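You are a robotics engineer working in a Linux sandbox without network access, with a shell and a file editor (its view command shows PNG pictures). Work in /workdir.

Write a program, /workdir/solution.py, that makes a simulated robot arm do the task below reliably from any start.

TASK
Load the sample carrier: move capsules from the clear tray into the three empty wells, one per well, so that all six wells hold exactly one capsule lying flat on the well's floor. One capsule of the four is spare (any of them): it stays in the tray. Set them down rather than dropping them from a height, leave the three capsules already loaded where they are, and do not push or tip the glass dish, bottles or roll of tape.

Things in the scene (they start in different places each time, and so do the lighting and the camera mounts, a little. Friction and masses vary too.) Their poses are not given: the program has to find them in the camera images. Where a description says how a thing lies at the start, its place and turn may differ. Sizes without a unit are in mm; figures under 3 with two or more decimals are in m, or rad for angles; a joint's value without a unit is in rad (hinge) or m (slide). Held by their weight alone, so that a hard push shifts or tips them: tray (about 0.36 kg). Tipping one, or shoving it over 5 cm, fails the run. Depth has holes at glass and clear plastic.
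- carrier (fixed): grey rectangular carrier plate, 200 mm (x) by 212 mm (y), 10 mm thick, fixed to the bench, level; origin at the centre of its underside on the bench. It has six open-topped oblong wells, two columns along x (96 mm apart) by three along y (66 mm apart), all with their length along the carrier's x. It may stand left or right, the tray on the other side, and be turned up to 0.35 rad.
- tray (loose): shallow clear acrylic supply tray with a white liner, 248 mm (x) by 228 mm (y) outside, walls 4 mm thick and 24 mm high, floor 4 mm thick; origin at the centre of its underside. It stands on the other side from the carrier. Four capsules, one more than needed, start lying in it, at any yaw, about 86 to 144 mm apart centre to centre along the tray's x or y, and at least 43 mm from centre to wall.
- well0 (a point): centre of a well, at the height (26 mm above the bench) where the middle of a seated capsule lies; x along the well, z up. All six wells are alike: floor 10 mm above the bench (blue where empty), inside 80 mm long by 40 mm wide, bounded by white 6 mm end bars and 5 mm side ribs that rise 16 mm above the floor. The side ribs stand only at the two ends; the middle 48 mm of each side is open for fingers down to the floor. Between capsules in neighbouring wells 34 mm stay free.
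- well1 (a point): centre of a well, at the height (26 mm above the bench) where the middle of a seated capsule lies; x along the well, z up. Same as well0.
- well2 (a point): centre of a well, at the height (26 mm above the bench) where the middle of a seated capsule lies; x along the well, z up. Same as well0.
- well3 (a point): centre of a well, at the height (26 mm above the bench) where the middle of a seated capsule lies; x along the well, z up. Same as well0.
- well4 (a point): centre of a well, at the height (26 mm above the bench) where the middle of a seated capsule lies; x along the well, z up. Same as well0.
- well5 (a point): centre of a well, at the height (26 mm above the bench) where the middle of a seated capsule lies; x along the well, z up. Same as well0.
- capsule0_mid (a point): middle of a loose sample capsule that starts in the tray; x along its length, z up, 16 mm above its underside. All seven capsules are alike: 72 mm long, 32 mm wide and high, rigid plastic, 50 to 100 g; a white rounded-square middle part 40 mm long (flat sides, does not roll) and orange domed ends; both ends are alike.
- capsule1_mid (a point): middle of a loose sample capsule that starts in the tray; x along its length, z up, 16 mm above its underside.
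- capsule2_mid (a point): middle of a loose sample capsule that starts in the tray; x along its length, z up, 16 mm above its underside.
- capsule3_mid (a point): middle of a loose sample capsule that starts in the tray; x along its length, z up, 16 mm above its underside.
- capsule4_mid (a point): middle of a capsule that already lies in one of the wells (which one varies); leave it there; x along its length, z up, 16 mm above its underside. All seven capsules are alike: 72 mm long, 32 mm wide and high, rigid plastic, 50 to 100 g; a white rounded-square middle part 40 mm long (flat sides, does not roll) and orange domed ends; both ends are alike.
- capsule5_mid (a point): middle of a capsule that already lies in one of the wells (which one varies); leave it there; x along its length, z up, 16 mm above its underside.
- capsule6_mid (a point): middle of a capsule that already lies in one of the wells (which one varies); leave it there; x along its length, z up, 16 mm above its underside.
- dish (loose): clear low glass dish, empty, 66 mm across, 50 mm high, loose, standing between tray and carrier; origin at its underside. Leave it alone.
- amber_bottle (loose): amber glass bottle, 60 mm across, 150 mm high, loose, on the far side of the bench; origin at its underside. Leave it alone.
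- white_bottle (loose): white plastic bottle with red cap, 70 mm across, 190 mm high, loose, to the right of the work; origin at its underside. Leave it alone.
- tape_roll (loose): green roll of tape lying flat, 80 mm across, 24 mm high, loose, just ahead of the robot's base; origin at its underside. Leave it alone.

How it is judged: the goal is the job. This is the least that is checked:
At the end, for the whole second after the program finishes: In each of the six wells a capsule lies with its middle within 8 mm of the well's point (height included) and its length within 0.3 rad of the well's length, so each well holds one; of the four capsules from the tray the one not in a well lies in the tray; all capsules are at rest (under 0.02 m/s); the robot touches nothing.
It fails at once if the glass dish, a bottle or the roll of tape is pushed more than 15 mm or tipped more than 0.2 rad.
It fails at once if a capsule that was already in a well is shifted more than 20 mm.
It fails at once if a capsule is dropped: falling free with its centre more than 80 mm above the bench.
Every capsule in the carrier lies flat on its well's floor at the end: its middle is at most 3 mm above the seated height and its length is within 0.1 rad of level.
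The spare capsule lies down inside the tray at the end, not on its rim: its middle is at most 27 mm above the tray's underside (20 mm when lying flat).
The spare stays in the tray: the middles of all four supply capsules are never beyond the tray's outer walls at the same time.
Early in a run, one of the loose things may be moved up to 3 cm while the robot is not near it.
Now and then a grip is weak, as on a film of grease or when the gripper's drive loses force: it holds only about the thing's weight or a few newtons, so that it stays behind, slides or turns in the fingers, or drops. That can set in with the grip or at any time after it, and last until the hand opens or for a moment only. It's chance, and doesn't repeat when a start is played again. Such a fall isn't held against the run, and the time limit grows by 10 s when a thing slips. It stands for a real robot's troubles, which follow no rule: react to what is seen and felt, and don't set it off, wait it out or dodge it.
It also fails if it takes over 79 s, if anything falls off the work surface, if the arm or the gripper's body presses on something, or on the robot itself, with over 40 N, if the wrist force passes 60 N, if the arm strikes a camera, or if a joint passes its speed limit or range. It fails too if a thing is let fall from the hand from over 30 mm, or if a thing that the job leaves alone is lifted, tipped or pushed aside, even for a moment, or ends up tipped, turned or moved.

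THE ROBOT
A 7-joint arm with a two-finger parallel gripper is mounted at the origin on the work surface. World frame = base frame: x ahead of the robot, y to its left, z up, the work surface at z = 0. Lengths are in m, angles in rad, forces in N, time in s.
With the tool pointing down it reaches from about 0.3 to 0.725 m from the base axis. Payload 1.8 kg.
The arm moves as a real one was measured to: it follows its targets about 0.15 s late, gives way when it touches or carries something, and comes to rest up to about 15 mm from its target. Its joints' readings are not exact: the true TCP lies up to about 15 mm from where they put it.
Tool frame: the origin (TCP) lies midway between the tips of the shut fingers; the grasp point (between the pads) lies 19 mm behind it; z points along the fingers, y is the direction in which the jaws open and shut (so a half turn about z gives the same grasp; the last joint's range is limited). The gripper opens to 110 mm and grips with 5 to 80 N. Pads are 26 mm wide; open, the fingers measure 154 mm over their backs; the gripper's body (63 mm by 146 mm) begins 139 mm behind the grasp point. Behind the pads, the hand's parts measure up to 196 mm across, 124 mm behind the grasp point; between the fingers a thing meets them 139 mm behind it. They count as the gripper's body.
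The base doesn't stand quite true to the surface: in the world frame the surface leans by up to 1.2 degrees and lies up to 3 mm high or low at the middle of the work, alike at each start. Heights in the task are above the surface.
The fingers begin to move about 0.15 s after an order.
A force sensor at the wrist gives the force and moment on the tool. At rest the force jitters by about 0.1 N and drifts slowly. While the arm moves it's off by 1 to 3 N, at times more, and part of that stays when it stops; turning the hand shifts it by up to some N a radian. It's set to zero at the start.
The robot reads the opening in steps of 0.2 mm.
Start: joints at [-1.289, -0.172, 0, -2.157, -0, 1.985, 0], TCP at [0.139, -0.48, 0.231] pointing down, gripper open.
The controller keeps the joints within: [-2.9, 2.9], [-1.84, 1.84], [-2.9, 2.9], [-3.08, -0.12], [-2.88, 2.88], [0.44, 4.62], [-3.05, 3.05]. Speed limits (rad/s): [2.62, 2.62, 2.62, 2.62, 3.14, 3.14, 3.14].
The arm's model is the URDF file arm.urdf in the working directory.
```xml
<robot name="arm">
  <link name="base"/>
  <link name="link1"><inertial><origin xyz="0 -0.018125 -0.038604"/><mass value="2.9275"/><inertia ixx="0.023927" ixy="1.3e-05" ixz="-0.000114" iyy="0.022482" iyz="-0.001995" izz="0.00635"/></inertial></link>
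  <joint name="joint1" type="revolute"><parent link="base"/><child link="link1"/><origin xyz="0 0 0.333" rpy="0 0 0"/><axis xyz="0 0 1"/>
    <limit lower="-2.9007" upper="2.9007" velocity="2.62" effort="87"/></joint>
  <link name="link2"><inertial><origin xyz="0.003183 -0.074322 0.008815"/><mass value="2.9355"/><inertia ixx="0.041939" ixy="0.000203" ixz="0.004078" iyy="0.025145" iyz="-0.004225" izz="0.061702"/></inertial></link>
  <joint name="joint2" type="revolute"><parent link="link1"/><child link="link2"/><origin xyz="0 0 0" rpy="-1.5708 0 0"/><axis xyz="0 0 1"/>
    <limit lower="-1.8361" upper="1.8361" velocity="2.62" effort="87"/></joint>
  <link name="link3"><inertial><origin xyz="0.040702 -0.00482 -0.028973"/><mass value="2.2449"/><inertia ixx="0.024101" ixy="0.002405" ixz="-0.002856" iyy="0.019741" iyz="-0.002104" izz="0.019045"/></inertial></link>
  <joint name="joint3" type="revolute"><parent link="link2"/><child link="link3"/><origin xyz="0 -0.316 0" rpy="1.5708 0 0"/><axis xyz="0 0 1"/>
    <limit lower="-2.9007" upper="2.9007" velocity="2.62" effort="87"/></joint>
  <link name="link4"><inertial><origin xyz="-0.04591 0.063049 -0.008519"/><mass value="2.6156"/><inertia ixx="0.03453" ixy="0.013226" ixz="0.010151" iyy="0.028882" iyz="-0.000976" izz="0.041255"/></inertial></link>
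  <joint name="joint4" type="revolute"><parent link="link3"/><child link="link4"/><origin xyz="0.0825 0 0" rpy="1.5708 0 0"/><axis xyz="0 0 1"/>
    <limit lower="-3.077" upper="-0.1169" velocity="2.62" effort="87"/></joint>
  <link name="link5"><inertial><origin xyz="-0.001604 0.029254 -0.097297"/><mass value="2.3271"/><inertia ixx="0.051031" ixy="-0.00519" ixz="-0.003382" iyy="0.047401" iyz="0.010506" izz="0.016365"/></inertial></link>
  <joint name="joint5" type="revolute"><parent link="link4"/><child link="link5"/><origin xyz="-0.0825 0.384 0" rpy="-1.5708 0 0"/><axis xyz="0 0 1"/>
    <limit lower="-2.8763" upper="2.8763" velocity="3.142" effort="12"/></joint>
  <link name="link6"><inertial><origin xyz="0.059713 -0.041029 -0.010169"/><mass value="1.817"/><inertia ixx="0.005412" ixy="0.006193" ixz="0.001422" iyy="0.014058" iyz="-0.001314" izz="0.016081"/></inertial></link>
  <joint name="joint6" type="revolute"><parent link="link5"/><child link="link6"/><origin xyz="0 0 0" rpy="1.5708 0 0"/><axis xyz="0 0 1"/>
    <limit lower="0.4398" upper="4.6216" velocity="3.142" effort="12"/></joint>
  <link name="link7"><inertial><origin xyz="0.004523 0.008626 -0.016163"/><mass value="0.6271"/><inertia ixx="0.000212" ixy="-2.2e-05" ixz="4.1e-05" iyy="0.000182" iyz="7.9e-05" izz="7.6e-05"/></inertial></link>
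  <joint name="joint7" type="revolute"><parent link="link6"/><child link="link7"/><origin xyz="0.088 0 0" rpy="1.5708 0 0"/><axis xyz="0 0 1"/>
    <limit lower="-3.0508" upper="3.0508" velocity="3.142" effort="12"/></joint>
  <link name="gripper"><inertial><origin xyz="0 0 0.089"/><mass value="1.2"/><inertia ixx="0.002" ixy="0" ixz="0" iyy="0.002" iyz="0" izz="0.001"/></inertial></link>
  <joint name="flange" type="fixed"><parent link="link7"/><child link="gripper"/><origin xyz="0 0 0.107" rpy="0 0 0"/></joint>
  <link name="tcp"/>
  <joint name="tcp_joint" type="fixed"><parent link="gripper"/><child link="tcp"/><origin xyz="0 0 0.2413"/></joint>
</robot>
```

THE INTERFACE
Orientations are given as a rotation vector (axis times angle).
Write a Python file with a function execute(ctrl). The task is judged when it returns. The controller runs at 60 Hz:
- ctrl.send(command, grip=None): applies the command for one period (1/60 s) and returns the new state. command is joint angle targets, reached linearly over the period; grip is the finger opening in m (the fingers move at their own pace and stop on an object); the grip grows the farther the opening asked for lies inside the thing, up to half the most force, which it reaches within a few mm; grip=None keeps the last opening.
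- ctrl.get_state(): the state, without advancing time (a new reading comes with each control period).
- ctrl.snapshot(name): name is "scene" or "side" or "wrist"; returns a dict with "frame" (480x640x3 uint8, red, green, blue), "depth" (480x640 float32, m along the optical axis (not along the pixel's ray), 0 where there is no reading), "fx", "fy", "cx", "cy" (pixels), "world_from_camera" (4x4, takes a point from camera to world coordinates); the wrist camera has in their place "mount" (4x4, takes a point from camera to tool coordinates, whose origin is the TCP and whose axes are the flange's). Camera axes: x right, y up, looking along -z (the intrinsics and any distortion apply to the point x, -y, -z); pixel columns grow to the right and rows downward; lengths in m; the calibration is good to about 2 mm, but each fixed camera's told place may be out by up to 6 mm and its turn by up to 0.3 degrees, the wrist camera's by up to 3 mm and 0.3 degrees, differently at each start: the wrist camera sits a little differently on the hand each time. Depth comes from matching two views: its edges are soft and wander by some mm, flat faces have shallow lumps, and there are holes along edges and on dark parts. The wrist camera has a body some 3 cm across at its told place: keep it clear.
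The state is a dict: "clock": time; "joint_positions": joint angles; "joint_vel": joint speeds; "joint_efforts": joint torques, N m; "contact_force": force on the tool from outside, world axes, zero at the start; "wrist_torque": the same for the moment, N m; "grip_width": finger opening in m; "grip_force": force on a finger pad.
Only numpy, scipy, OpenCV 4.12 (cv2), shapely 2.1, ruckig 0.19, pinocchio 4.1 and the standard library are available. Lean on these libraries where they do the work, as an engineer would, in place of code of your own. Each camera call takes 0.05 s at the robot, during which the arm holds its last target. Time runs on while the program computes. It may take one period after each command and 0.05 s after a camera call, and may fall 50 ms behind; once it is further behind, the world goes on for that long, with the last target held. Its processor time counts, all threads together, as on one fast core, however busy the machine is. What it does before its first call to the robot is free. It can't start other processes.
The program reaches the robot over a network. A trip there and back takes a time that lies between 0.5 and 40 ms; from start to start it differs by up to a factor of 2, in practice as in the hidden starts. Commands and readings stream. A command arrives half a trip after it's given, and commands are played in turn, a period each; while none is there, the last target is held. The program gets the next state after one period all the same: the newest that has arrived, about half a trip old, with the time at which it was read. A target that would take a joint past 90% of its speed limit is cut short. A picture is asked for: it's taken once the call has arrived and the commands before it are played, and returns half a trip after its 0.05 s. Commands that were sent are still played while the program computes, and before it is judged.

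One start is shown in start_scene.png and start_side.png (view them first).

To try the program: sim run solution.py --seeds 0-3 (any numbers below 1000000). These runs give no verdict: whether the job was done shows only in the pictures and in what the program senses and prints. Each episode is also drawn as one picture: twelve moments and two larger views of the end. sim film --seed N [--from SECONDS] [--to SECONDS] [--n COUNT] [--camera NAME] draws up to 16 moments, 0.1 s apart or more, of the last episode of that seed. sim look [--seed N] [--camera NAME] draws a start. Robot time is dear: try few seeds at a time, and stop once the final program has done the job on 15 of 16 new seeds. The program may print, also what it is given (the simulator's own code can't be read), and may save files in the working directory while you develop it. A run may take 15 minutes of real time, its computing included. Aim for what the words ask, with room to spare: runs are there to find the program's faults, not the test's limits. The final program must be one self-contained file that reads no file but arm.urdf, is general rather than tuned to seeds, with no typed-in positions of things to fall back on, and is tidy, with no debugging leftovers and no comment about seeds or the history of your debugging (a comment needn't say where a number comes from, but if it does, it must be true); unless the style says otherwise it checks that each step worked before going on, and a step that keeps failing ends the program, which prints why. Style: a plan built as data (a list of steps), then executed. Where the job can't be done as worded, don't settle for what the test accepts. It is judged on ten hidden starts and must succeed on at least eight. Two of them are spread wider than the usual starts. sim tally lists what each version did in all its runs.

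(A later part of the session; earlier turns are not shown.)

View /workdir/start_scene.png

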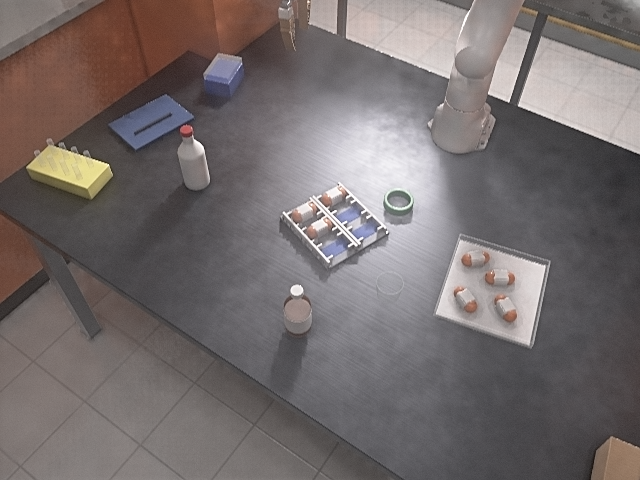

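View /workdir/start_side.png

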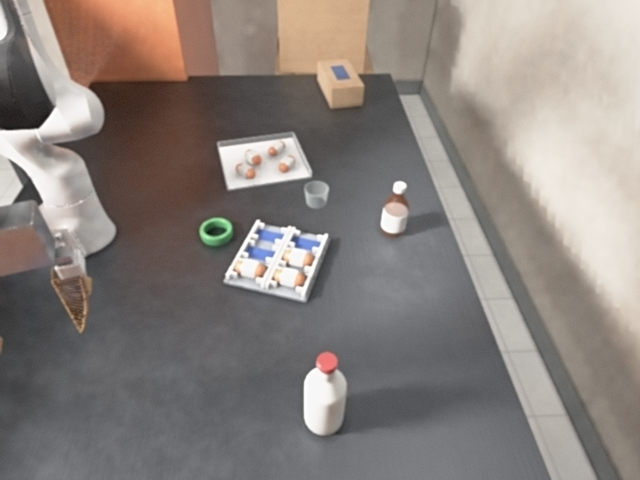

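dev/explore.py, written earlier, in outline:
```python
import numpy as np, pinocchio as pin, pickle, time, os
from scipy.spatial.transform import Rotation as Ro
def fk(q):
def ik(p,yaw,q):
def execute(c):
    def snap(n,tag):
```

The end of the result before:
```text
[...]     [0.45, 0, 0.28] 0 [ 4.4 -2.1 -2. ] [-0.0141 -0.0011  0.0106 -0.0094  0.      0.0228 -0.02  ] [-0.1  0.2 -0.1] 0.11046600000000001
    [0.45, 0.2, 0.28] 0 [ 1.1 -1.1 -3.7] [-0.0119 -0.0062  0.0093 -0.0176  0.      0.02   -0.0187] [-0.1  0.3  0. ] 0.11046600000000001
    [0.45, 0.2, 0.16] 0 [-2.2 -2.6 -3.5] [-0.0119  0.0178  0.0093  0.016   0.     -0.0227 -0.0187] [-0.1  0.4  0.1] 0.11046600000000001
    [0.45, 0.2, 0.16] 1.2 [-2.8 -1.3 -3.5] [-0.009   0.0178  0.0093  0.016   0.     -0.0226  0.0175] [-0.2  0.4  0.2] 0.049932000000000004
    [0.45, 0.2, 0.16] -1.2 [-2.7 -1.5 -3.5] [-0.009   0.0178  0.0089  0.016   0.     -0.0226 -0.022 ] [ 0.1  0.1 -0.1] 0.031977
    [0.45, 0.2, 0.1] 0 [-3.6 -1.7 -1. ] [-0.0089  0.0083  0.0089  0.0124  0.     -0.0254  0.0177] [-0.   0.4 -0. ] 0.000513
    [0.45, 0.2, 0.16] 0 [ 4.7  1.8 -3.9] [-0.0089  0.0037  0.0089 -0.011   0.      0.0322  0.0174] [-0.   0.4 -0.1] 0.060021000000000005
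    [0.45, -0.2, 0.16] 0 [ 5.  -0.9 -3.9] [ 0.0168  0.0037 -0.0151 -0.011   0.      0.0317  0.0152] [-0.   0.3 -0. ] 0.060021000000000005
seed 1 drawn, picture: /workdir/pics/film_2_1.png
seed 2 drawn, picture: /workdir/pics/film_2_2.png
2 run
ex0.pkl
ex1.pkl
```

```bash
cd /workdir; cat > dev/mont.py <<'E'
import pickle,sys,cv2,numpy as np
shots,log=pickle.load(open(sys.argv[1],'rb'))
ws=[s for s in shots if s['name']=='wrist' and s['tag'] in sys.argv[2]]
rows=[]
for s in ws:
    d=s['depth']; dd=cv2.applyColorMap(np.clip((d-.15)/.45*255,0,255).astype('u1'),cv2.COLORMAP_TURBO); dd[d==0]=0
    rows.append(np.hstack([s['frame'][...,::-1],dd]))
cv2.imwrite(sys.argv[3],np.vstack(rows))
E
python3 dev/mont.py data/ex0.pkl abc dev/m1.png; python3 dev/mont.py data/ex0.pkl egh dev/m2.png;python3 dev/mont.py data/ex1.pkl bei dev/m3.png
```

View /workdir/dev/m1.png

View /workdir/dev/m2.png

View /workdir/dev/m3.png

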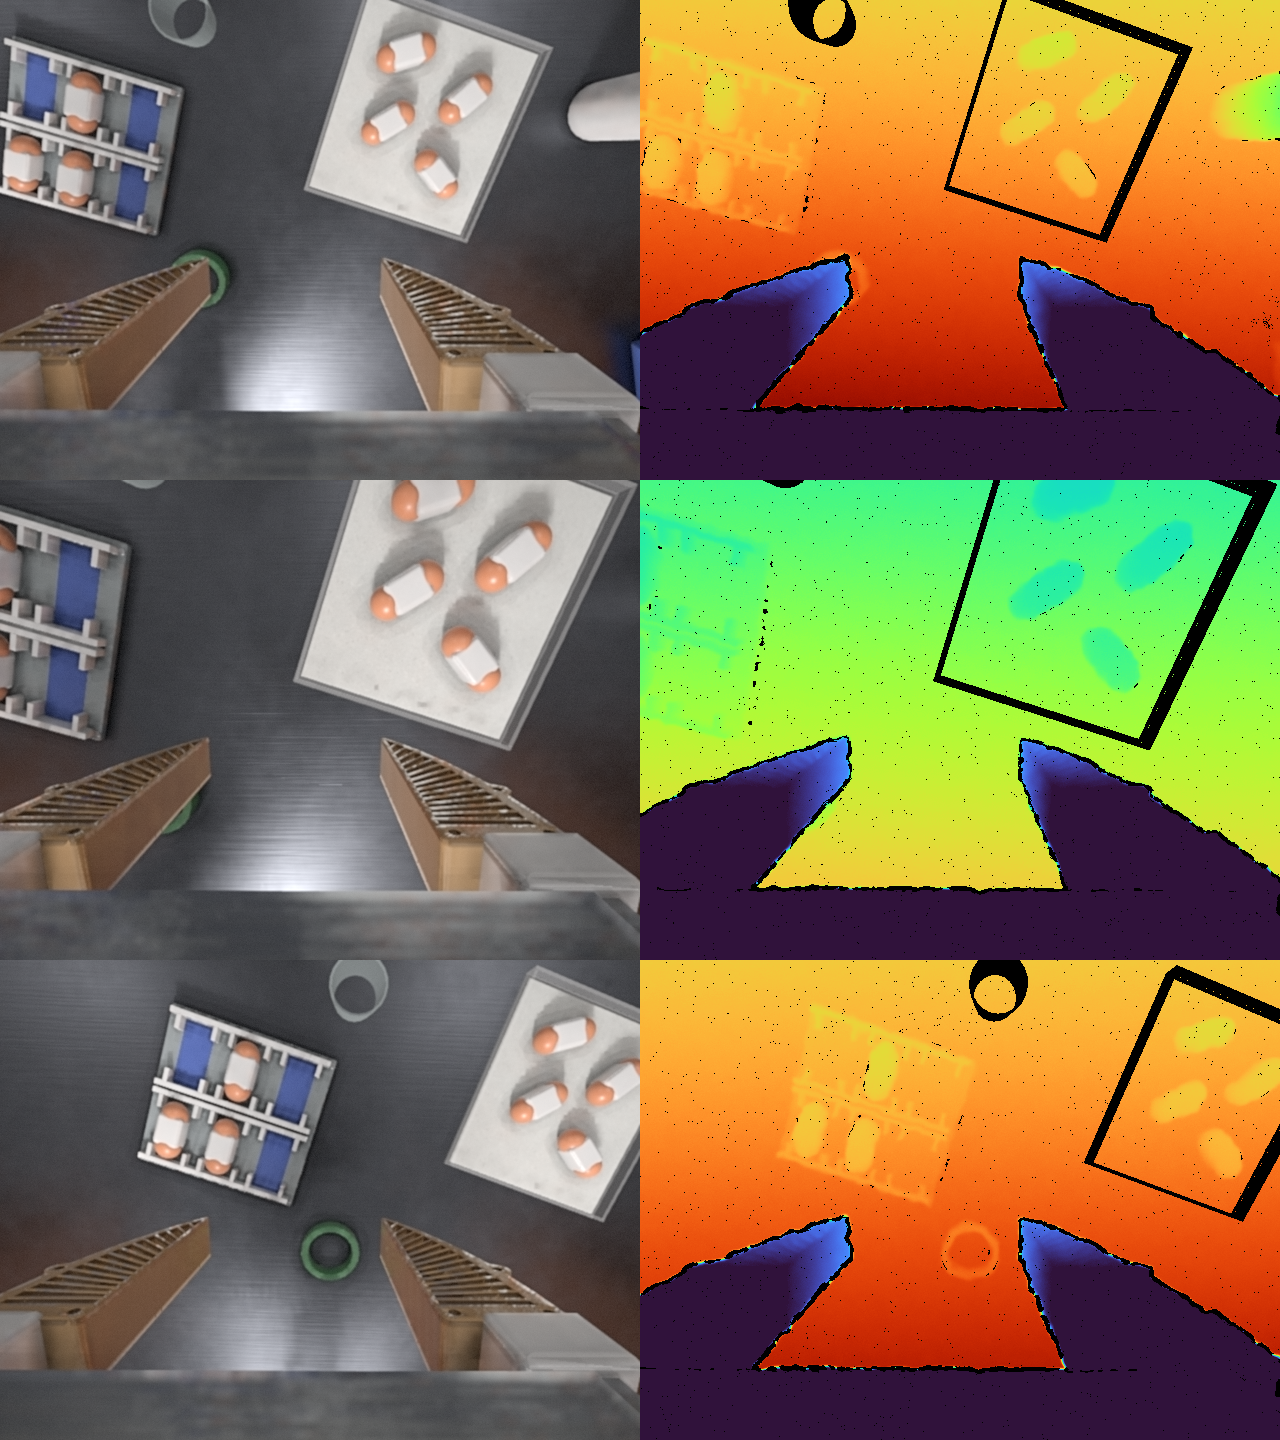

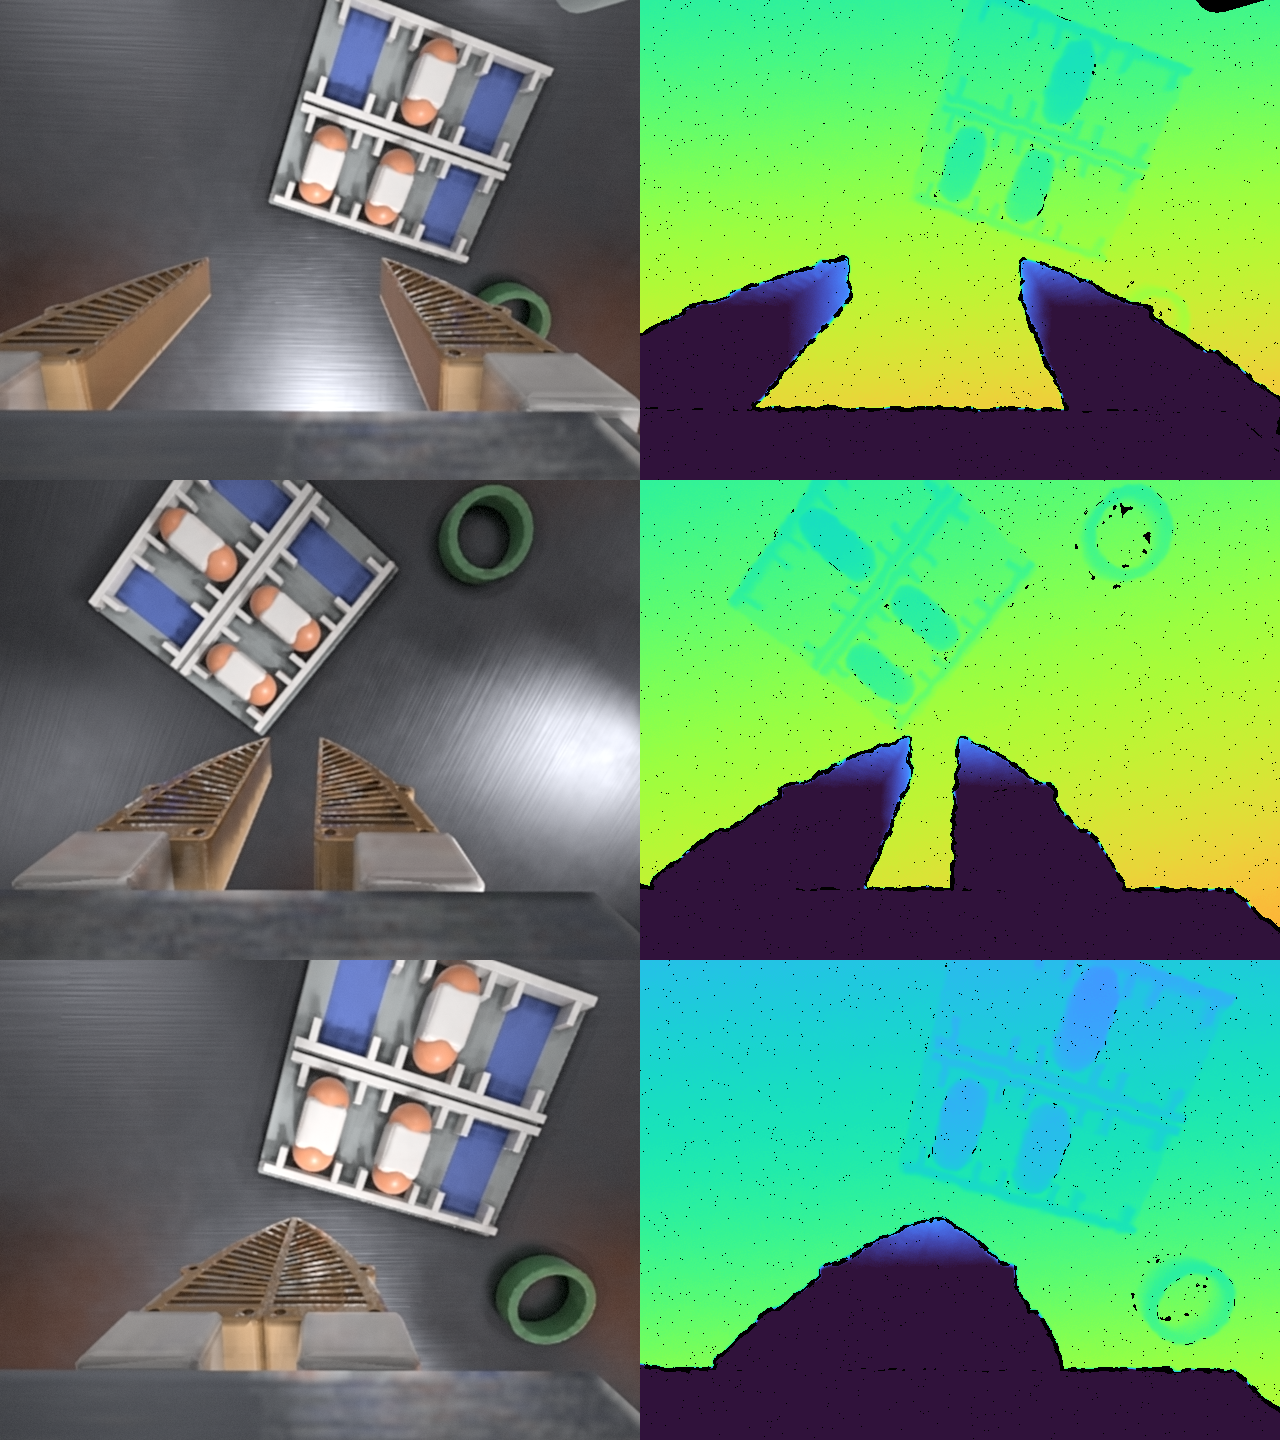

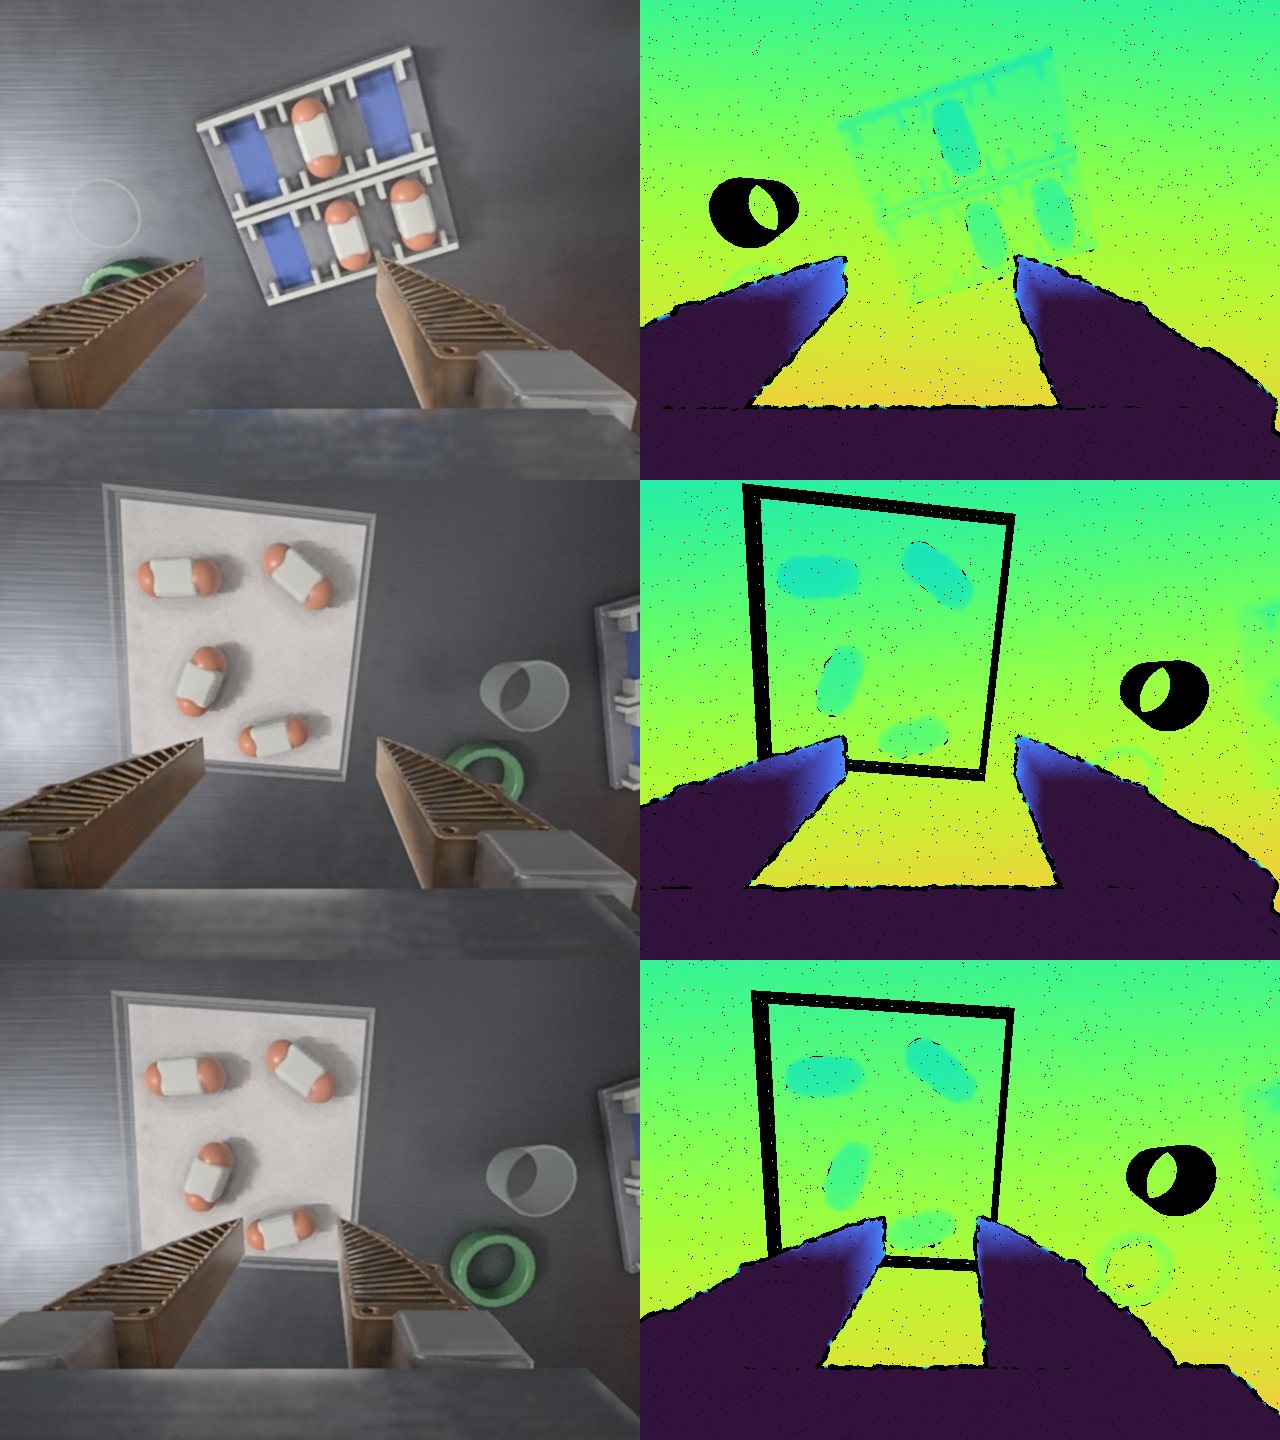

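```bash
cd /workdir; cat > dev/an.py <<'E'
import pickle,sys,cv2,numpy as np
sys.path.insert(0,'dev')
from explore import fk
np.set_printoptions(precision=4,suppress=True,linewidth=170)
def cloud(s):
    T=s['world_from_camera'] if 'world_from_camera' in s else fk(s['state']['joint_positions'])@s['mount']
    v,u=np.mgrid[:480,:640]; d=s['depth']
    P=np.stack([(u-s['cx'])/s['fx']*d,-(v-s['cy'])/s['fy']*d,-d],-1)
    return P@T[:3,:3].T+T[:3,3],T,P
if __name__=='__main__':
  for f in('data/ex0.pkl','data/ex1.pkl'):
    shots,log=pickle.load(open(f,'rb')); print(f)
    for s in shots:
        P,T,_=cloud(s); ok=(s['depth']>0)&(abs(P[...,2])<.03)&(P[...,0]>.2)&(P[...,0]<.75)&(abs(P[...,1])<.5)
        X=P[ok]; w=np.ones(len(X),bool); A=np.c_[X[:,0]-.5,X[:,1],np.ones(len(X))]
        for t in(.01,.005,.003,.003,.003):
            c=np.linalg.lstsq(A[w],X[w,2],rcond=None)[0]; r=X[:,2]-A@c; w=abs(r)<t
        hsv=cv2.cvtColor(s['frame'],cv2.COLOR_RGB2HSV)
        b=((abs(hsv[...,0]-115.)<12)&(hsv[...,1]>90)&(s['depth']>0)&(P[...,0]>.3)&(abs(P[...,1])<.45)).astype('u1')
        n,l,st,_=cv2.connectedComponentsWithStats(b)
        cs=[np.round(P[l==i].mean(0)*1e3,1) for i in range(1,n) if st[i,4]>80]
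        print(s['name'],s['tag'],c,round(r[w].std(),4),*sorted(cs,key=lambda c:c[1]+c[0]/3))
    for s in shots:
        if s['name']=='wrist' and s['tag'] in 'gh':
            _,_,Pc=cloud(s); Pt=Pc@s['mount'][:3,:3].T+s['mount'][:3,3]
            for z in(-.003,-.008,-.015,-.025,-.035,-.05,-.08):
                k=(s['depth']>0)&(abs(Pt[...,2]-z)<.001)
                Y=Pt[k]; 
                if len(Y): print(s['tag'],z,len(Y),'x',np.percentile(Y[:,0],[5,50,95])*1e3,'y',np.percentile(Y[:,1],[1,25,50,75,99])*1e3)
  Q=np.array([l[0] for l in log]); M=np.array([l[1]['joint_positions'] for l in log]);E=np.array([l[1]['joint_efforts'] for l in log]); t=np.array([l[1]['clock'] for l in log])
  for i in range(40,400,5): print(i,round(t[i],3),Q[i,[0,1,3,5,6]],(M-Q)[i],log[i][1]['contact_force'])
E
python3 dev/an.py
```

```text
data/ex0.pkl
scene start [ 0.0025  0.0143 -0.0108] 0.0017 [446.3  59.7  -7.1] [550.8  32.8   0. ]
side start [0.0129 0.0143 0.0009] 0.0016 [468.9  61.2  10.5] [561.4  34.2  10.8]
wrist start [ 0.0092 -0.0082 -0.0051] 0.0013
wrist a [ 0.0251 -0.0112  0.0017] 0.0012 [478.   45.3  11.1] [571.5  15.7  13.7] [611.4 142.5  13.5]
wrist b [ 0.0291 -0.0149  0.0018] 0.0015 [476.9  48.3  11.9] [571.1  18.9  14.4]
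wrist c [0.0298 0.0001 0.0059] 0.001 [479.1  48.1  15.9] [571.8  19.   18.6] [611.6 145.9  20. ]
scene c [ 0.0025  0.0153 -0.0108] 0.0017 [442.5  60.8  -7.8] [552.7  33.7   3.2] [605.4 156.2   8.3]
side c [0.0124 0.015  0.0009] 0.0016 [560.9  29.7  14.6] [469.   62.9   8.7]
wrist d [0.0319 0.01   0.0068] 0.001 [477.7  51.5  17.3] [570.2  22.4  20. ] [610.1 149.3  22.7]
wrist e [0.0316 0.0105 0.0068] 0.0008 [476.7  53.   17.3] [569.4  24.   19.9] [609.  151.4  22.6]
wrist f [0.0331 0.0132 0.0064] 0.0008 [578.3  22.2  20.8] [609.4 149.8  22.7]
wrist g [0.0285 0.0108 0.0065] 0.0008 [477.8  54.   17.1] [560.5  31.1  19.3] [610.8 151.9  22. ]
wrist h [0.0313 0.0112 0.0067] 0.0008 [476.1  53.8  17.2] [569.3  24.9  19.8] [602.4 153.7  22.2]
scene h [ 0.0017  0.0152 -0.0108] 0.0017 [550.9  32.7   0.2]
side h [0.0143 0.0142 0.0011] 0.0016 [469.2  58.5  12.4] [561.1  34.1  10.8]
wrist i [0.0311 0.0114 0.0067] 0.0008 [476.4  53.5  17.3] [569.3  24.5  19.8] [608.7 151.9  22.5]
wrist j [ 0.0298 -0.0124  0.0021] 0.0015 [477.   48.8  12.1] [571.2  19.4  14.6]
g -0.003 32 x [-61.802    4.886   11.0724] y [-51.2797 -18.0548 -17.7084  18.8254 110.5363]
g -0.008 34 x [-15.5497   9.0079  11.5981] y [-60.2756 -19.159  -17.6129  17.4225  30.8289]
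g -0.015 65 x [-14.1934   9.6153  11.5989] y [-59.6961 -21.8136 -17.6027  16.2403  34.9774]
g -0.025 92 x [-9.8727 10.0561 11.3166] y [-53.2011 -23.9036 -17.4342  19.8667  35.7128]
g -0.035 104 x [-9.6669 10.3836 11.4248] y [-50.8881 -23.682  -17.0958  23.5228  87.3504]
g -0.05 151 x [-11.6396  10.7869  12.196 ] y [-45.632  -28.6769 -17.3137  21.2302 120.6815]
g -0.08 394 x [-8.0592 10.912  11.7522] y [-75.8296 -33.7178 -17.2659  30.9207  57.7156]
h -0.003 15 x [-11.5396   9.3533  10.3901] y [-104.9964   -7.99     -2.641     1.4724    4.2097]
h -0.008 25 x [-74.8716   9.6151  10.2373] y [-132.0553   -4.6571   -0.4109    3.2797  171.5279]
h -0.015 39 x [ 5.909  10.2263 11.7096] y [-24.8207  -7.4739   0.7798   4.3884  45.7914]
h -0.025 57 x [-5.6347 10.6255 11.43  ] y [-115.9058  -10.4482   -3.5089    7.2183   25.2221]
h -0.035 79 x [ 9.2063 10.608  11.5857] y [-25.9339  -9.9565   0.1404  10.1722  30.8375]
h -0.05 143 x [ 9.052  10.7963 11.9934] y [-30.359  -13.2138   0.0763  12.9995  33.1103]
h -0.08 331 x [10.2749 11.1259 11.8396] y [-40.9208 -20.1728  -0.8639  19.2202  38.6083]
data/ex1.pkl
scene start [ 0.0057  0.0145 -0.0008] 0.0017 [ 550.1 -263.2    8.5] [ 420.2 -167.1   10.6] [ 507.8 -140.     6.7]
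side start [ 0.0024  0.0128 -0.0022] 0.0016 [ 553.  -268.6    7.9]
wrist start [ 0.0034 -0.0118 -0.0016] 0.0009
wrist a [ 0.0221 -0.0056  0.0082] 0.001 [ 559.7 -276.2   21.6] [ 425.5 -178.6   18.1] [ 518.3 -150.7   20.1]
wrist b [ 0.0226 -0.0045  0.0074] 0.0008 [ 559.4 -273.7   20.6] [ 425.7 -176.4   17. ] [ 518.1 -148.3   19. ]
wrist c [0.0282 0.0041 0.0118] 0.001 [ 558.7 -271.    22.9] [ 425.1 -173.6   19.4] [ 520.3 -144.5   22.5]
scene c [ 0.0055  0.0154 -0.0005] 0.0017 [ 548.3 -264.7    5.8] [ 418.9 -168.1    8.8] [ 506.9 -140.4    5.1]
side c [ 0.0019  0.0132 -0.0021] 0.0016 [ 553.3 -267.5    6.7]
wrist d [0.0303 0.0134 0.0119] 0.001 [ 423.6 -167.9   17.9] [ 516.9 -139.4   21.1]
wrist e [0.0306 0.0142 0.0107] 0.0009 [ 417.9 -151.3   16.7] [ 511.6 -125.5   19.9]
wrist f [0.0297 0.0138 0.0109] 0.0008
wrist g [0.0308 0.0148 0.0106] 0.0009
wrist h [0.0351 0.0212 0.0103] 0.0016
scene h [ 0.0024  0.0151 -0.0003] 0.0017 [ 549.  -263.8    7.2] [ 422.1 -166.    13.1] [ 505.9 -141.     3.8]
side h [ 0.0022  0.0134 -0.0022] 0.0016 [ 553.3 -266.9    5.3] [ 520.6 -142.6    7.6]
wrist i [0.0299 0.0148 0.0106] 0.0008 [ 514.  -120.9   19.8]
wrist j [ 0.0229 -0.0035  0.0077] 0.0008 [ 559.4 -273.3   20.5] [ 425.9 -175.9   17.2] [ 518.3 -147.7   19.2]
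g -0.003 19 x [-30.1504   7.7451  12.4228] y [-43.9909 -28.7918 -21.34    13.33    68.6448]
g -0.008 28 x [-11.6824   9.5065  13.1149] y [-36.211  -20.6468  11.1781  17.7355 172.8167]
g -0.015 54 x [-7.2997  9.8683 12.9998] y [-46.9225 -20.6794 -19.6906  14.92    32.7473]
g -0.025 80 x [-11.503   11.1809  12.5499] y [-59.8225 -22.1136 -19.8678  14.7741 115.3912]
g -0.035 98 x [-9.3302 11.7548 13.265 ] y [-74.1799 -29.5884 -19.8459  16.2626  34.3481]
g -0.05 188 x [-6.0925 11.8869 13.3756] y [-53.367  -27.0128 -19.4923  23.6146  52.2785]
g -0.08 350 x [-4.1222 12.4746 13.3577] y [-55.8755 -33.1782 -19.3178  26.6161  51.1022]
h -0.003 15 x [-32.3838  11.0282  12.4507] y [-44.7711  -9.8259  -6.4302  -0.4361  79.9115]
h -0.008 31 x [-13.889   11.6933  13.0752] y [-98.5498 -12.5834  -5.774   -1.2583  36.2415]
h -0.015 36 x [ 5.1852 12.019  12.9238] y [-89.0904 -10.5736  -5.3366   0.5982  10.2708]
h -0.025 59 x [ 8.2718 11.9915 12.6815] y [-38.3989 -13.3777  -5.2203   3.5768  43.0894]
h -0.035 79 x [10.9029 12.2238 13.1986] y [-25.9307 -13.7644  -4.083    4.5993  40.8734]
h -0.05 123 x [ 9.5801 12.1911 13.4867] y [-46.2561 -19.9543  -4.3942   9.5704  22.6818]
h -0.08 323 x [11.5519 12.6135 13.1453] y [-48.5793 -25.3648  -4.8036  13.5939  34.9389]
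40 0.892 [-1.2889 -0.1951 -1.9347  1.7395  0.0001] [-0.0001  0.0061 -0.     -0.0681  0.      0.1004 -0.0001] [ 0.0354 -0.3989  1.0987]
45 0.975 [-1.2889 -0.1958 -1.9293  1.7335  0.0001] [-0.0001 -0.0032  0.     -0.0397  0.      0.0649 -0.0001] [0.4644 0.0715 1.7763]
50 1.058 [-1.2886 -0.1958 -1.9292  1.7333 -0.0001] [-0.0004 -0.0091 -0.     -0.0204  0.      0.0394  0.0001] [-0.479   0.2952  2.3335]
55 1.142 [-1.2836 -0.196  -1.93    1.7341 -0.0025] [-0.0054 -0.0098 -0.     -0.0138  0.      0.0296  0.0025] [-0.1651  0.1535  0.4413]
60 1.225 [-1.268  -0.1963 -1.9327  1.7364 -0.01  ] [-0.021  -0.0077 -0.     -0.0111  0.      0.0251  0.01  ] [-0.2174  0.2516  0.1508]
65 1.308 [-1.2385 -0.197  -1.9377  1.7407 -0.0242] [-0.0486 -0.004   0.     -0.0061  0.      0.0207  0.0241] [-1.3083 -0.0941  0.412 ]
70 1.392 [-1.1936 -0.198  -1.9454  1.7473 -0.0457] [-0.0822 -0.0003  0.0002  0.0015  0.      0.0141  0.0452] [-1.7713 -0.404  -0.1847]
75 1.475 [-1.1339 -0.1994 -1.9555  1.7561 -0.0744] [-0.1154  0.0034  0.0017  0.0117  0.      0.0053  0.0688] [-2.0509 -0.2921  0.2024]
80 1.558 [-1.0612 -0.2011 -1.9679  1.7668 -0.1094] [-0.1456  0.0075  0.0057  0.0234  0.     -0.0054  0.0938] [-2.3954 -1.035   0.531 ]
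85 1.642 [-0.9785 -0.203  -1.982   1.779  -0.149 ] [-0.1703  0.0118  0.0113  0.0341  0.     -0.0176  0.1181] [-2.2803  0.2091 -0.181 ]
90 1.725 [-0.8898 -0.205  -1.9971  1.7921 -0.1917] [-0.1878  0.016   0.0171  0.0428  0.     -0.0307  0.1389] [-1.6165 -1.4999  0.1558]
95 1.808 [-0.7993 -0.2071 -2.0125  1.8054 -0.2351] [-0.1967  0.0201  0.022   0.0498 -0.     -0.044   0.1542] [-0.3604 -0.0004  1.1136]
100 1.892 [-0.7115 -0.2091 -2.0274  1.8183 -0.2773] [-0.1964  0.0233  0.0257  0.0544  0.     -0.0528  0.1629] [ 0.2405 -0.6928  1.224 ]
105 1.975 [-0.6306 -0.211  -2.0412  1.8303 -0.3162] [-0.1867  0.0253  0.0281  0.0555  0.     -0.0547  0.1645] [1.1401 0.4157 0.4115]
110 2.058 [-0.5602 -0.2126 -2.0532  1.8406 -0.35  ] [-0.1686  0.027   0.0296  0.0542  0.     -0.0535  0.1594] [0.6834 0.9399 0.1579]
115 2.142 [-0.5033 -0.2139 -2.0629  1.849  -0.3773] [-0.1435  0.0283  0.0303  0.0512  0.     -0.0508  0.1478] [ 2.045   3.0207 -0.4637]
120 2.225 [-0.4615 -0.2148 -2.07    1.8551 -0.3974] [-0.1141  0.0292  0.0303  0.0471  0.     -0.0472  0.1306] [ 3.3836  2.8098 -0.5046]
125 2.308 [-0.435  -0.2155 -2.0745  1.8591 -0.4102] [-0.0836  0.0298  0.0303  0.0424  0.     -0.0433  0.1094] [2.4052 2.652  0.3842]
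130 2.392 [-0.4219 -0.2158 -2.0768  1.861  -0.4165] [-0.0555  0.03    0.0303  0.0377  0.     -0.0394  0.0864] [1.741  3.0559 0.2589]
135 2.475 [-0.4183 -0.2158 -2.0774  1.8615 -0.4182] [-0.033   0.0294  0.0291  0.0334  0.     -0.036   0.0643] [ 1.2292  2.6242 -0.4887]
140 2.558 [-0.4182 -0.2158 -2.0774  1.8615 -0.4182] [-0.0195  0.0279  0.0256  0.0301  0.     -0.0339  0.0458] [ 0.9214  2.6172 -0.4866]
145 2.642 [-0.4182 -0.2158 -2.0774  1.8615 -0.4182] [-0.0155  0.0262  0.0209  0.0285  0.     -0.0331  0.0321] [0.6654 1.6599 0.0917]
150 2.725 [-0.4182 -0.2158 -2.0774  1.8615 -0.4182] [-0.0154  0.025   0.0162  0.028   0.     -0.033   0.0226] [0.236  0.5269 0.0242]
155 2.808 [-0.4182 -0.2158 -2.0774  1.8615 -0.4182] [-0.0154  0.0244  0.0132  0.0279  0.     -0.033   0.0177] [0.0812 0.7158 0.167 ]
160 2.892 [-0.4182 -0.2158 -2.0774  1.8615 -0.4182] [-0.0153  0.0243  0.0128  0.0278  0.     -0.0328  0.0163] [0.2115 0.9655 0.0327]
165 2.975 [-0.4182 -0.2158 -2.0774  1.8615 -0.4182] [-0.0143  0.0243  0.0128  0.0275  0.     -0.0326  0.0163] [ 0.0708  1.1275 -0.117 ]
170 3.058 [-0.4182 -0.2158 -2.0774  1.8615 -0.4182] [-0.0136  0.0243  0.0128  0.0273  0.     -0.0324  0.0163] [0.3606 1.0603 0.0086]
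175 3.142 [-0.4182 -0.2158 -2.0774  1.8615 -0.4182] [-0.0135  0.0243  0.0128  0.0273  0.     -0.0324  0.0163] [0.2488 1.0456 0.0029]
180 3.3 [-0.4182 -0.2157 -2.0776  1.8619 -0.4182] [-0.0135  0.0242  0.0128  0.0275  0.     -0.0327  0.0163] [0.1476 0.9711 0.0477]
185 3.383 [-0.4182 -0.2142 -2.0817  1.8675 -0.4182] [-0.0135  0.0226  0.0128  0.0316  0.     -0.0383  0.0163] [ 0.2773  1.0604 -0.0549]
190 3.467 [-0.4182 -0.2097 -2.0933  1.8836 -0.4182] [-0.0135  0.0181  0.0128  0.0428  0.     -0.0539  0.0163] [0.2821 1.0691 0.3812]
195 3.55 [-0.4182 -0.2018 -2.1138  1.912  -0.4182] [-0.0135  0.0102  0.0128  0.0595  0.     -0.0777  0.0163] [0.4047 1.2337 0.667 ]
200 3.633 [-0.4182 -0.191  -2.1419  1.9509 -0.4182] [-0.0135 -0.0006  0.0128  0.0755  0.     -0.1029  0.0163] [0.643  0.9422 0.8964]
205 3.717 [-0.4182 -0.1782 -2.175   1.9969 -0.4182] [-0.0135 -0.0122  0.0128  0.0855  0.     -0.123   0.0163] [0.3022 1.1084 1.5696]
210 3.8 [-0.4182 -0.1648 -2.2097  2.0449 -0.4182] [-0.0135 -0.0194  0.0128  0.0888  0.     -0.1333  0.0163] [0.7534 0.9519 1.3681]
215 3.883 [-0.4182 -0.1523 -2.2421  2.0899 -0.4182] [-0.0135 -0.0193  0.0128  0.0858  0.     -0.1317  0.0163] [0.1015 0.8365 0.3918]
220 3.967 [-0.4182 -0.1419 -2.2689  2.1269 -0.4182] [-0.0135 -0.0127  0.0128  0.0768  0.     -0.1188  0.0163] [ 0.0691  1.1728 -1.4806]
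225 4.05 [-0.4182 -0.1347 -2.2876  2.1528 -0.4182] [-0.0135 -0.0024  0.0128  0.063   0.     -0.0974  0.0163] [ 0.5937  1.5356 -0.7028]
230 4.133 [-0.4182 -0.1309 -2.2975  2.1667 -0.4182] [-0.0135  0.0081  0.0128  0.0462  0.     -0.0716  0.0163] [ 0.5164  1.1683 -1.238 ]
235 4.217 [-0.4182 -0.1298 -2.3004  2.1706 -0.4182] [-0.0135  0.0157  0.0128  0.0298  0.     -0.0473  0.0163] [ 0.3277  0.7543 -1.4701]
240 4.3 [-0.4182 -0.1297 -2.3005  2.1708 -0.4182] [-0.0135  0.0184  0.0128  0.0188  0.     -0.0316  0.0163] [ 0.3526  1.1603 -1.2164]
245 4.383 [-0.4182 -0.1297 -2.3005  2.1708 -0.4182] [-0.0135  0.0184  0.0128  0.0161  0.     -0.0266  0.0163] [0.3069 1.1772 0.2102]
250 4.467 [-0.4182 -0.1297 -2.3005  2.1708 -0.4182] [-0.0135  0.0183  0.0128  0.0161  0.     -0.024   0.0163] [ 0.3247  0.997  -0.0841]
255 4.55 [-0.4182 -0.1297 -2.3005  2.1708 -0.4182] [-0.0135  0.0183  0.0128  0.0161  0.     -0.0232  0.0163] [0.3151 1.0031 0.0431]
260 4.633 [-0.4182 -0.1297 -2.3005  2.1708 -0.4182] [-0.0135  0.0183  0.0128  0.0161  0.     -0.0231  0.0163] [ 0.336   1.0628 -0.0729]
265 4.717 [-0.4182 -0.1297 -2.3005  2.1708 -0.4182] [-0.0135  0.0183  0.0128  0.0161  0.     -0.0231  0.0163] [ 0.2272  1.0205 -0.0696]
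270 4.8 [-0.4182 -0.1297 -2.3005  2.1708 -0.4182] [-0.0135  0.0183  0.0128  0.0161  0.     -0.0231  0.0163] [ 0.3201  1.0921 -0.0078]
275 4.883 [-0.4182 -0.1297 -2.3005  2.1708 -0.4182] [-0.0135  0.0183  0.0128  0.0161  0.     -0.0231  0.0163] [ 0.2157  0.9686 -0.146 ]
280 5.042 [-0.4177 -0.13   -2.3004  2.1704 -0.4177] [-0.014   0.0186  0.0128  0.016   0.     -0.0227  0.0158] [0.2119 1.0114 0.0421]
285 5.125 [-0.4102 -0.1339 -2.2987  2.1648 -0.4102] [-0.0215  0.0225  0.0128  0.0143  0.     -0.0171  0.0083] [0.2499 0.9517 0.0267]
290 5.208 [-0.3883 -0.1452 -2.2937  2.1484 -0.3883] [-0.0428  0.0337  0.0128  0.0093 -0.     -0.0008 -0.0136] [ 0.0961  0.4978 -0.2151]
295 5.292 [-0.35   -0.165  -2.2849  2.1199 -0.35  ] [-0.0758  0.0517  0.0128  0.0005  0.      0.0278 -0.0519] [-0.5583 -0.7226 -0.7462]
300 5.375 [-0.2973 -0.1923 -2.2729  2.0806 -0.2973] [-0.1113  0.0719  0.0128 -0.0112  0.      0.0671 -0.1024] [-0.928  -1.4251 -2.2066]
305 5.458 [-0.2352 -0.2245 -2.2587  2.0342 -0.2352] [-0.138   0.0891  0.0128 -0.0221  0.      0.1101 -0.1403] [ 0.1046 -1.7999 -1.7068]
310 5.542 [-0.1702 -0.2581 -2.2438  1.9857 -0.1702] [-0.1487  0.099   0.0134 -0.0259  0.      0.1327 -0.1574] [ 1.5169 -1.2924 -0.7511]
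315 5.625 [-0.1094 -0.2896 -2.2299  1.9404 -0.1094] [-0.1435  0.0985  0.0162 -0.0232  0.      0.1333 -0.1549] [ 0.9279  0.819  -0.7208]
320 5.708 [-0.0593 -0.3155 -2.2185  1.903  -0.0593] [-0.1252  0.0868  0.0204 -0.0175  0.      0.1186 -0.1362] [ 1.      1.5815 -1.235 ]
325 5.792 [-0.0242 -0.3337 -2.2105  1.8768 -0.0242] [-0.0963  0.0657  0.0229 -0.0123  0.      0.0946 -0.1069] [1.0798 3.3803 0.3624]
330 5.875 [-0.0055 -0.3433 -2.2062  1.8629 -0.0055] [-0.0629  0.0392  0.023  -0.0095  0.      0.0673 -0.0733] [0.2421 3.4307 1.4341]
335 5.958 [-0.0002 -0.3461 -2.205   1.8589 -0.0001] [-0.0342  0.0134  0.023  -0.0093  0.      0.0432 -0.0429] [-1.0585  3.1912  0.6859]
340 6.042 [-0.     -0.3462 -2.2049  1.8587 -0.    ] [-0.0183 -0.0031  0.023  -0.0094  0.      0.0275 -0.0245] [-0.5376  2.5834  1.4183]
345 6.125 [-0.     -0.3462 -2.2049  1.8587 -0.    ] [-0.015  -0.0074  0.0211 -0.0094  0.      0.0228 -0.02  ] [-0.0645  2.0421  0.7184]
350 6.208 [-0.     -0.3462 -2.2049  1.8587 -0.    ] [-0.015  -0.0056  0.0158 -0.0094  0.      0.0228 -0.02  ] [0.1626 1.0428 0.2673]
355 6.292 [-0.     -0.3462 -2.2049  1.8587 -0.    ] [-0.015  -0.0032  0.0115 -0.0094  0.      0.0228 -0.02  ] [ 0.3424  0.6382 -0.1842]
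360 6.375 [-0.     -0.3462 -2.2049  1.8587 -0.    ] [-0.015  -0.0015  0.0106 -0.0094  0.      0.0228 -0.02  ] [ 0.1346  1.2044 -0.105 ]
365 6.458 [-0.     -0.3462 -2.2049  1.8587 -0.    ] [-0.0145 -0.0011  0.0106 -0.0094  0.      0.0228 -0.02  ] [ 0.0801  1.152  -0.0315]
370 6.542 [-0.     -0.3462 -2.2049  1.8587 -0.    ] [-0.0142 -0.0011  0.0106 -0.0094  0.      0.0228 -0.02  ] [0.1966 1.1635 0.0177]
375 6.625 [-0.     -0.3462 -2.2049  1.8587 -0.    ] [-0.0141 -0.0011  0.0106 -0.0094  0.      0.0228 -0.02  ] [0.35   1.2268 0.1475]
380 6.933 [ 0.0005 -0.346  -2.2048  1.8587  0.0005] [-0.0146 -0.0013  0.0106 -0.0095  0.      0.0228 -0.0205] [0.2286 1.1744 0.0476]
385 7.017 [ 0.008  -0.3437 -2.2025  1.8588  0.008 ] [-0.0222 -0.0036  0.0106 -0.0118  0.      0.0227 -0.0281] [0.385  1.1319 0.1691]
390 7.1 [ 0.0299 -0.3369 -2.1958  1.8589  0.0299] [-0.0435 -0.0104  0.0106 -0.0185  0.      0.0226 -0.05  ] [0.2026 0.6358 0.1058]
395 7.183 [ 0.0682 -0.3249 -2.1841  1.8592  0.0682] [-0.0764 -0.0224  0.0106 -0.0302  0.      0.0223 -0.0849] [-0.0887 -0.3771 -0.1528]
```

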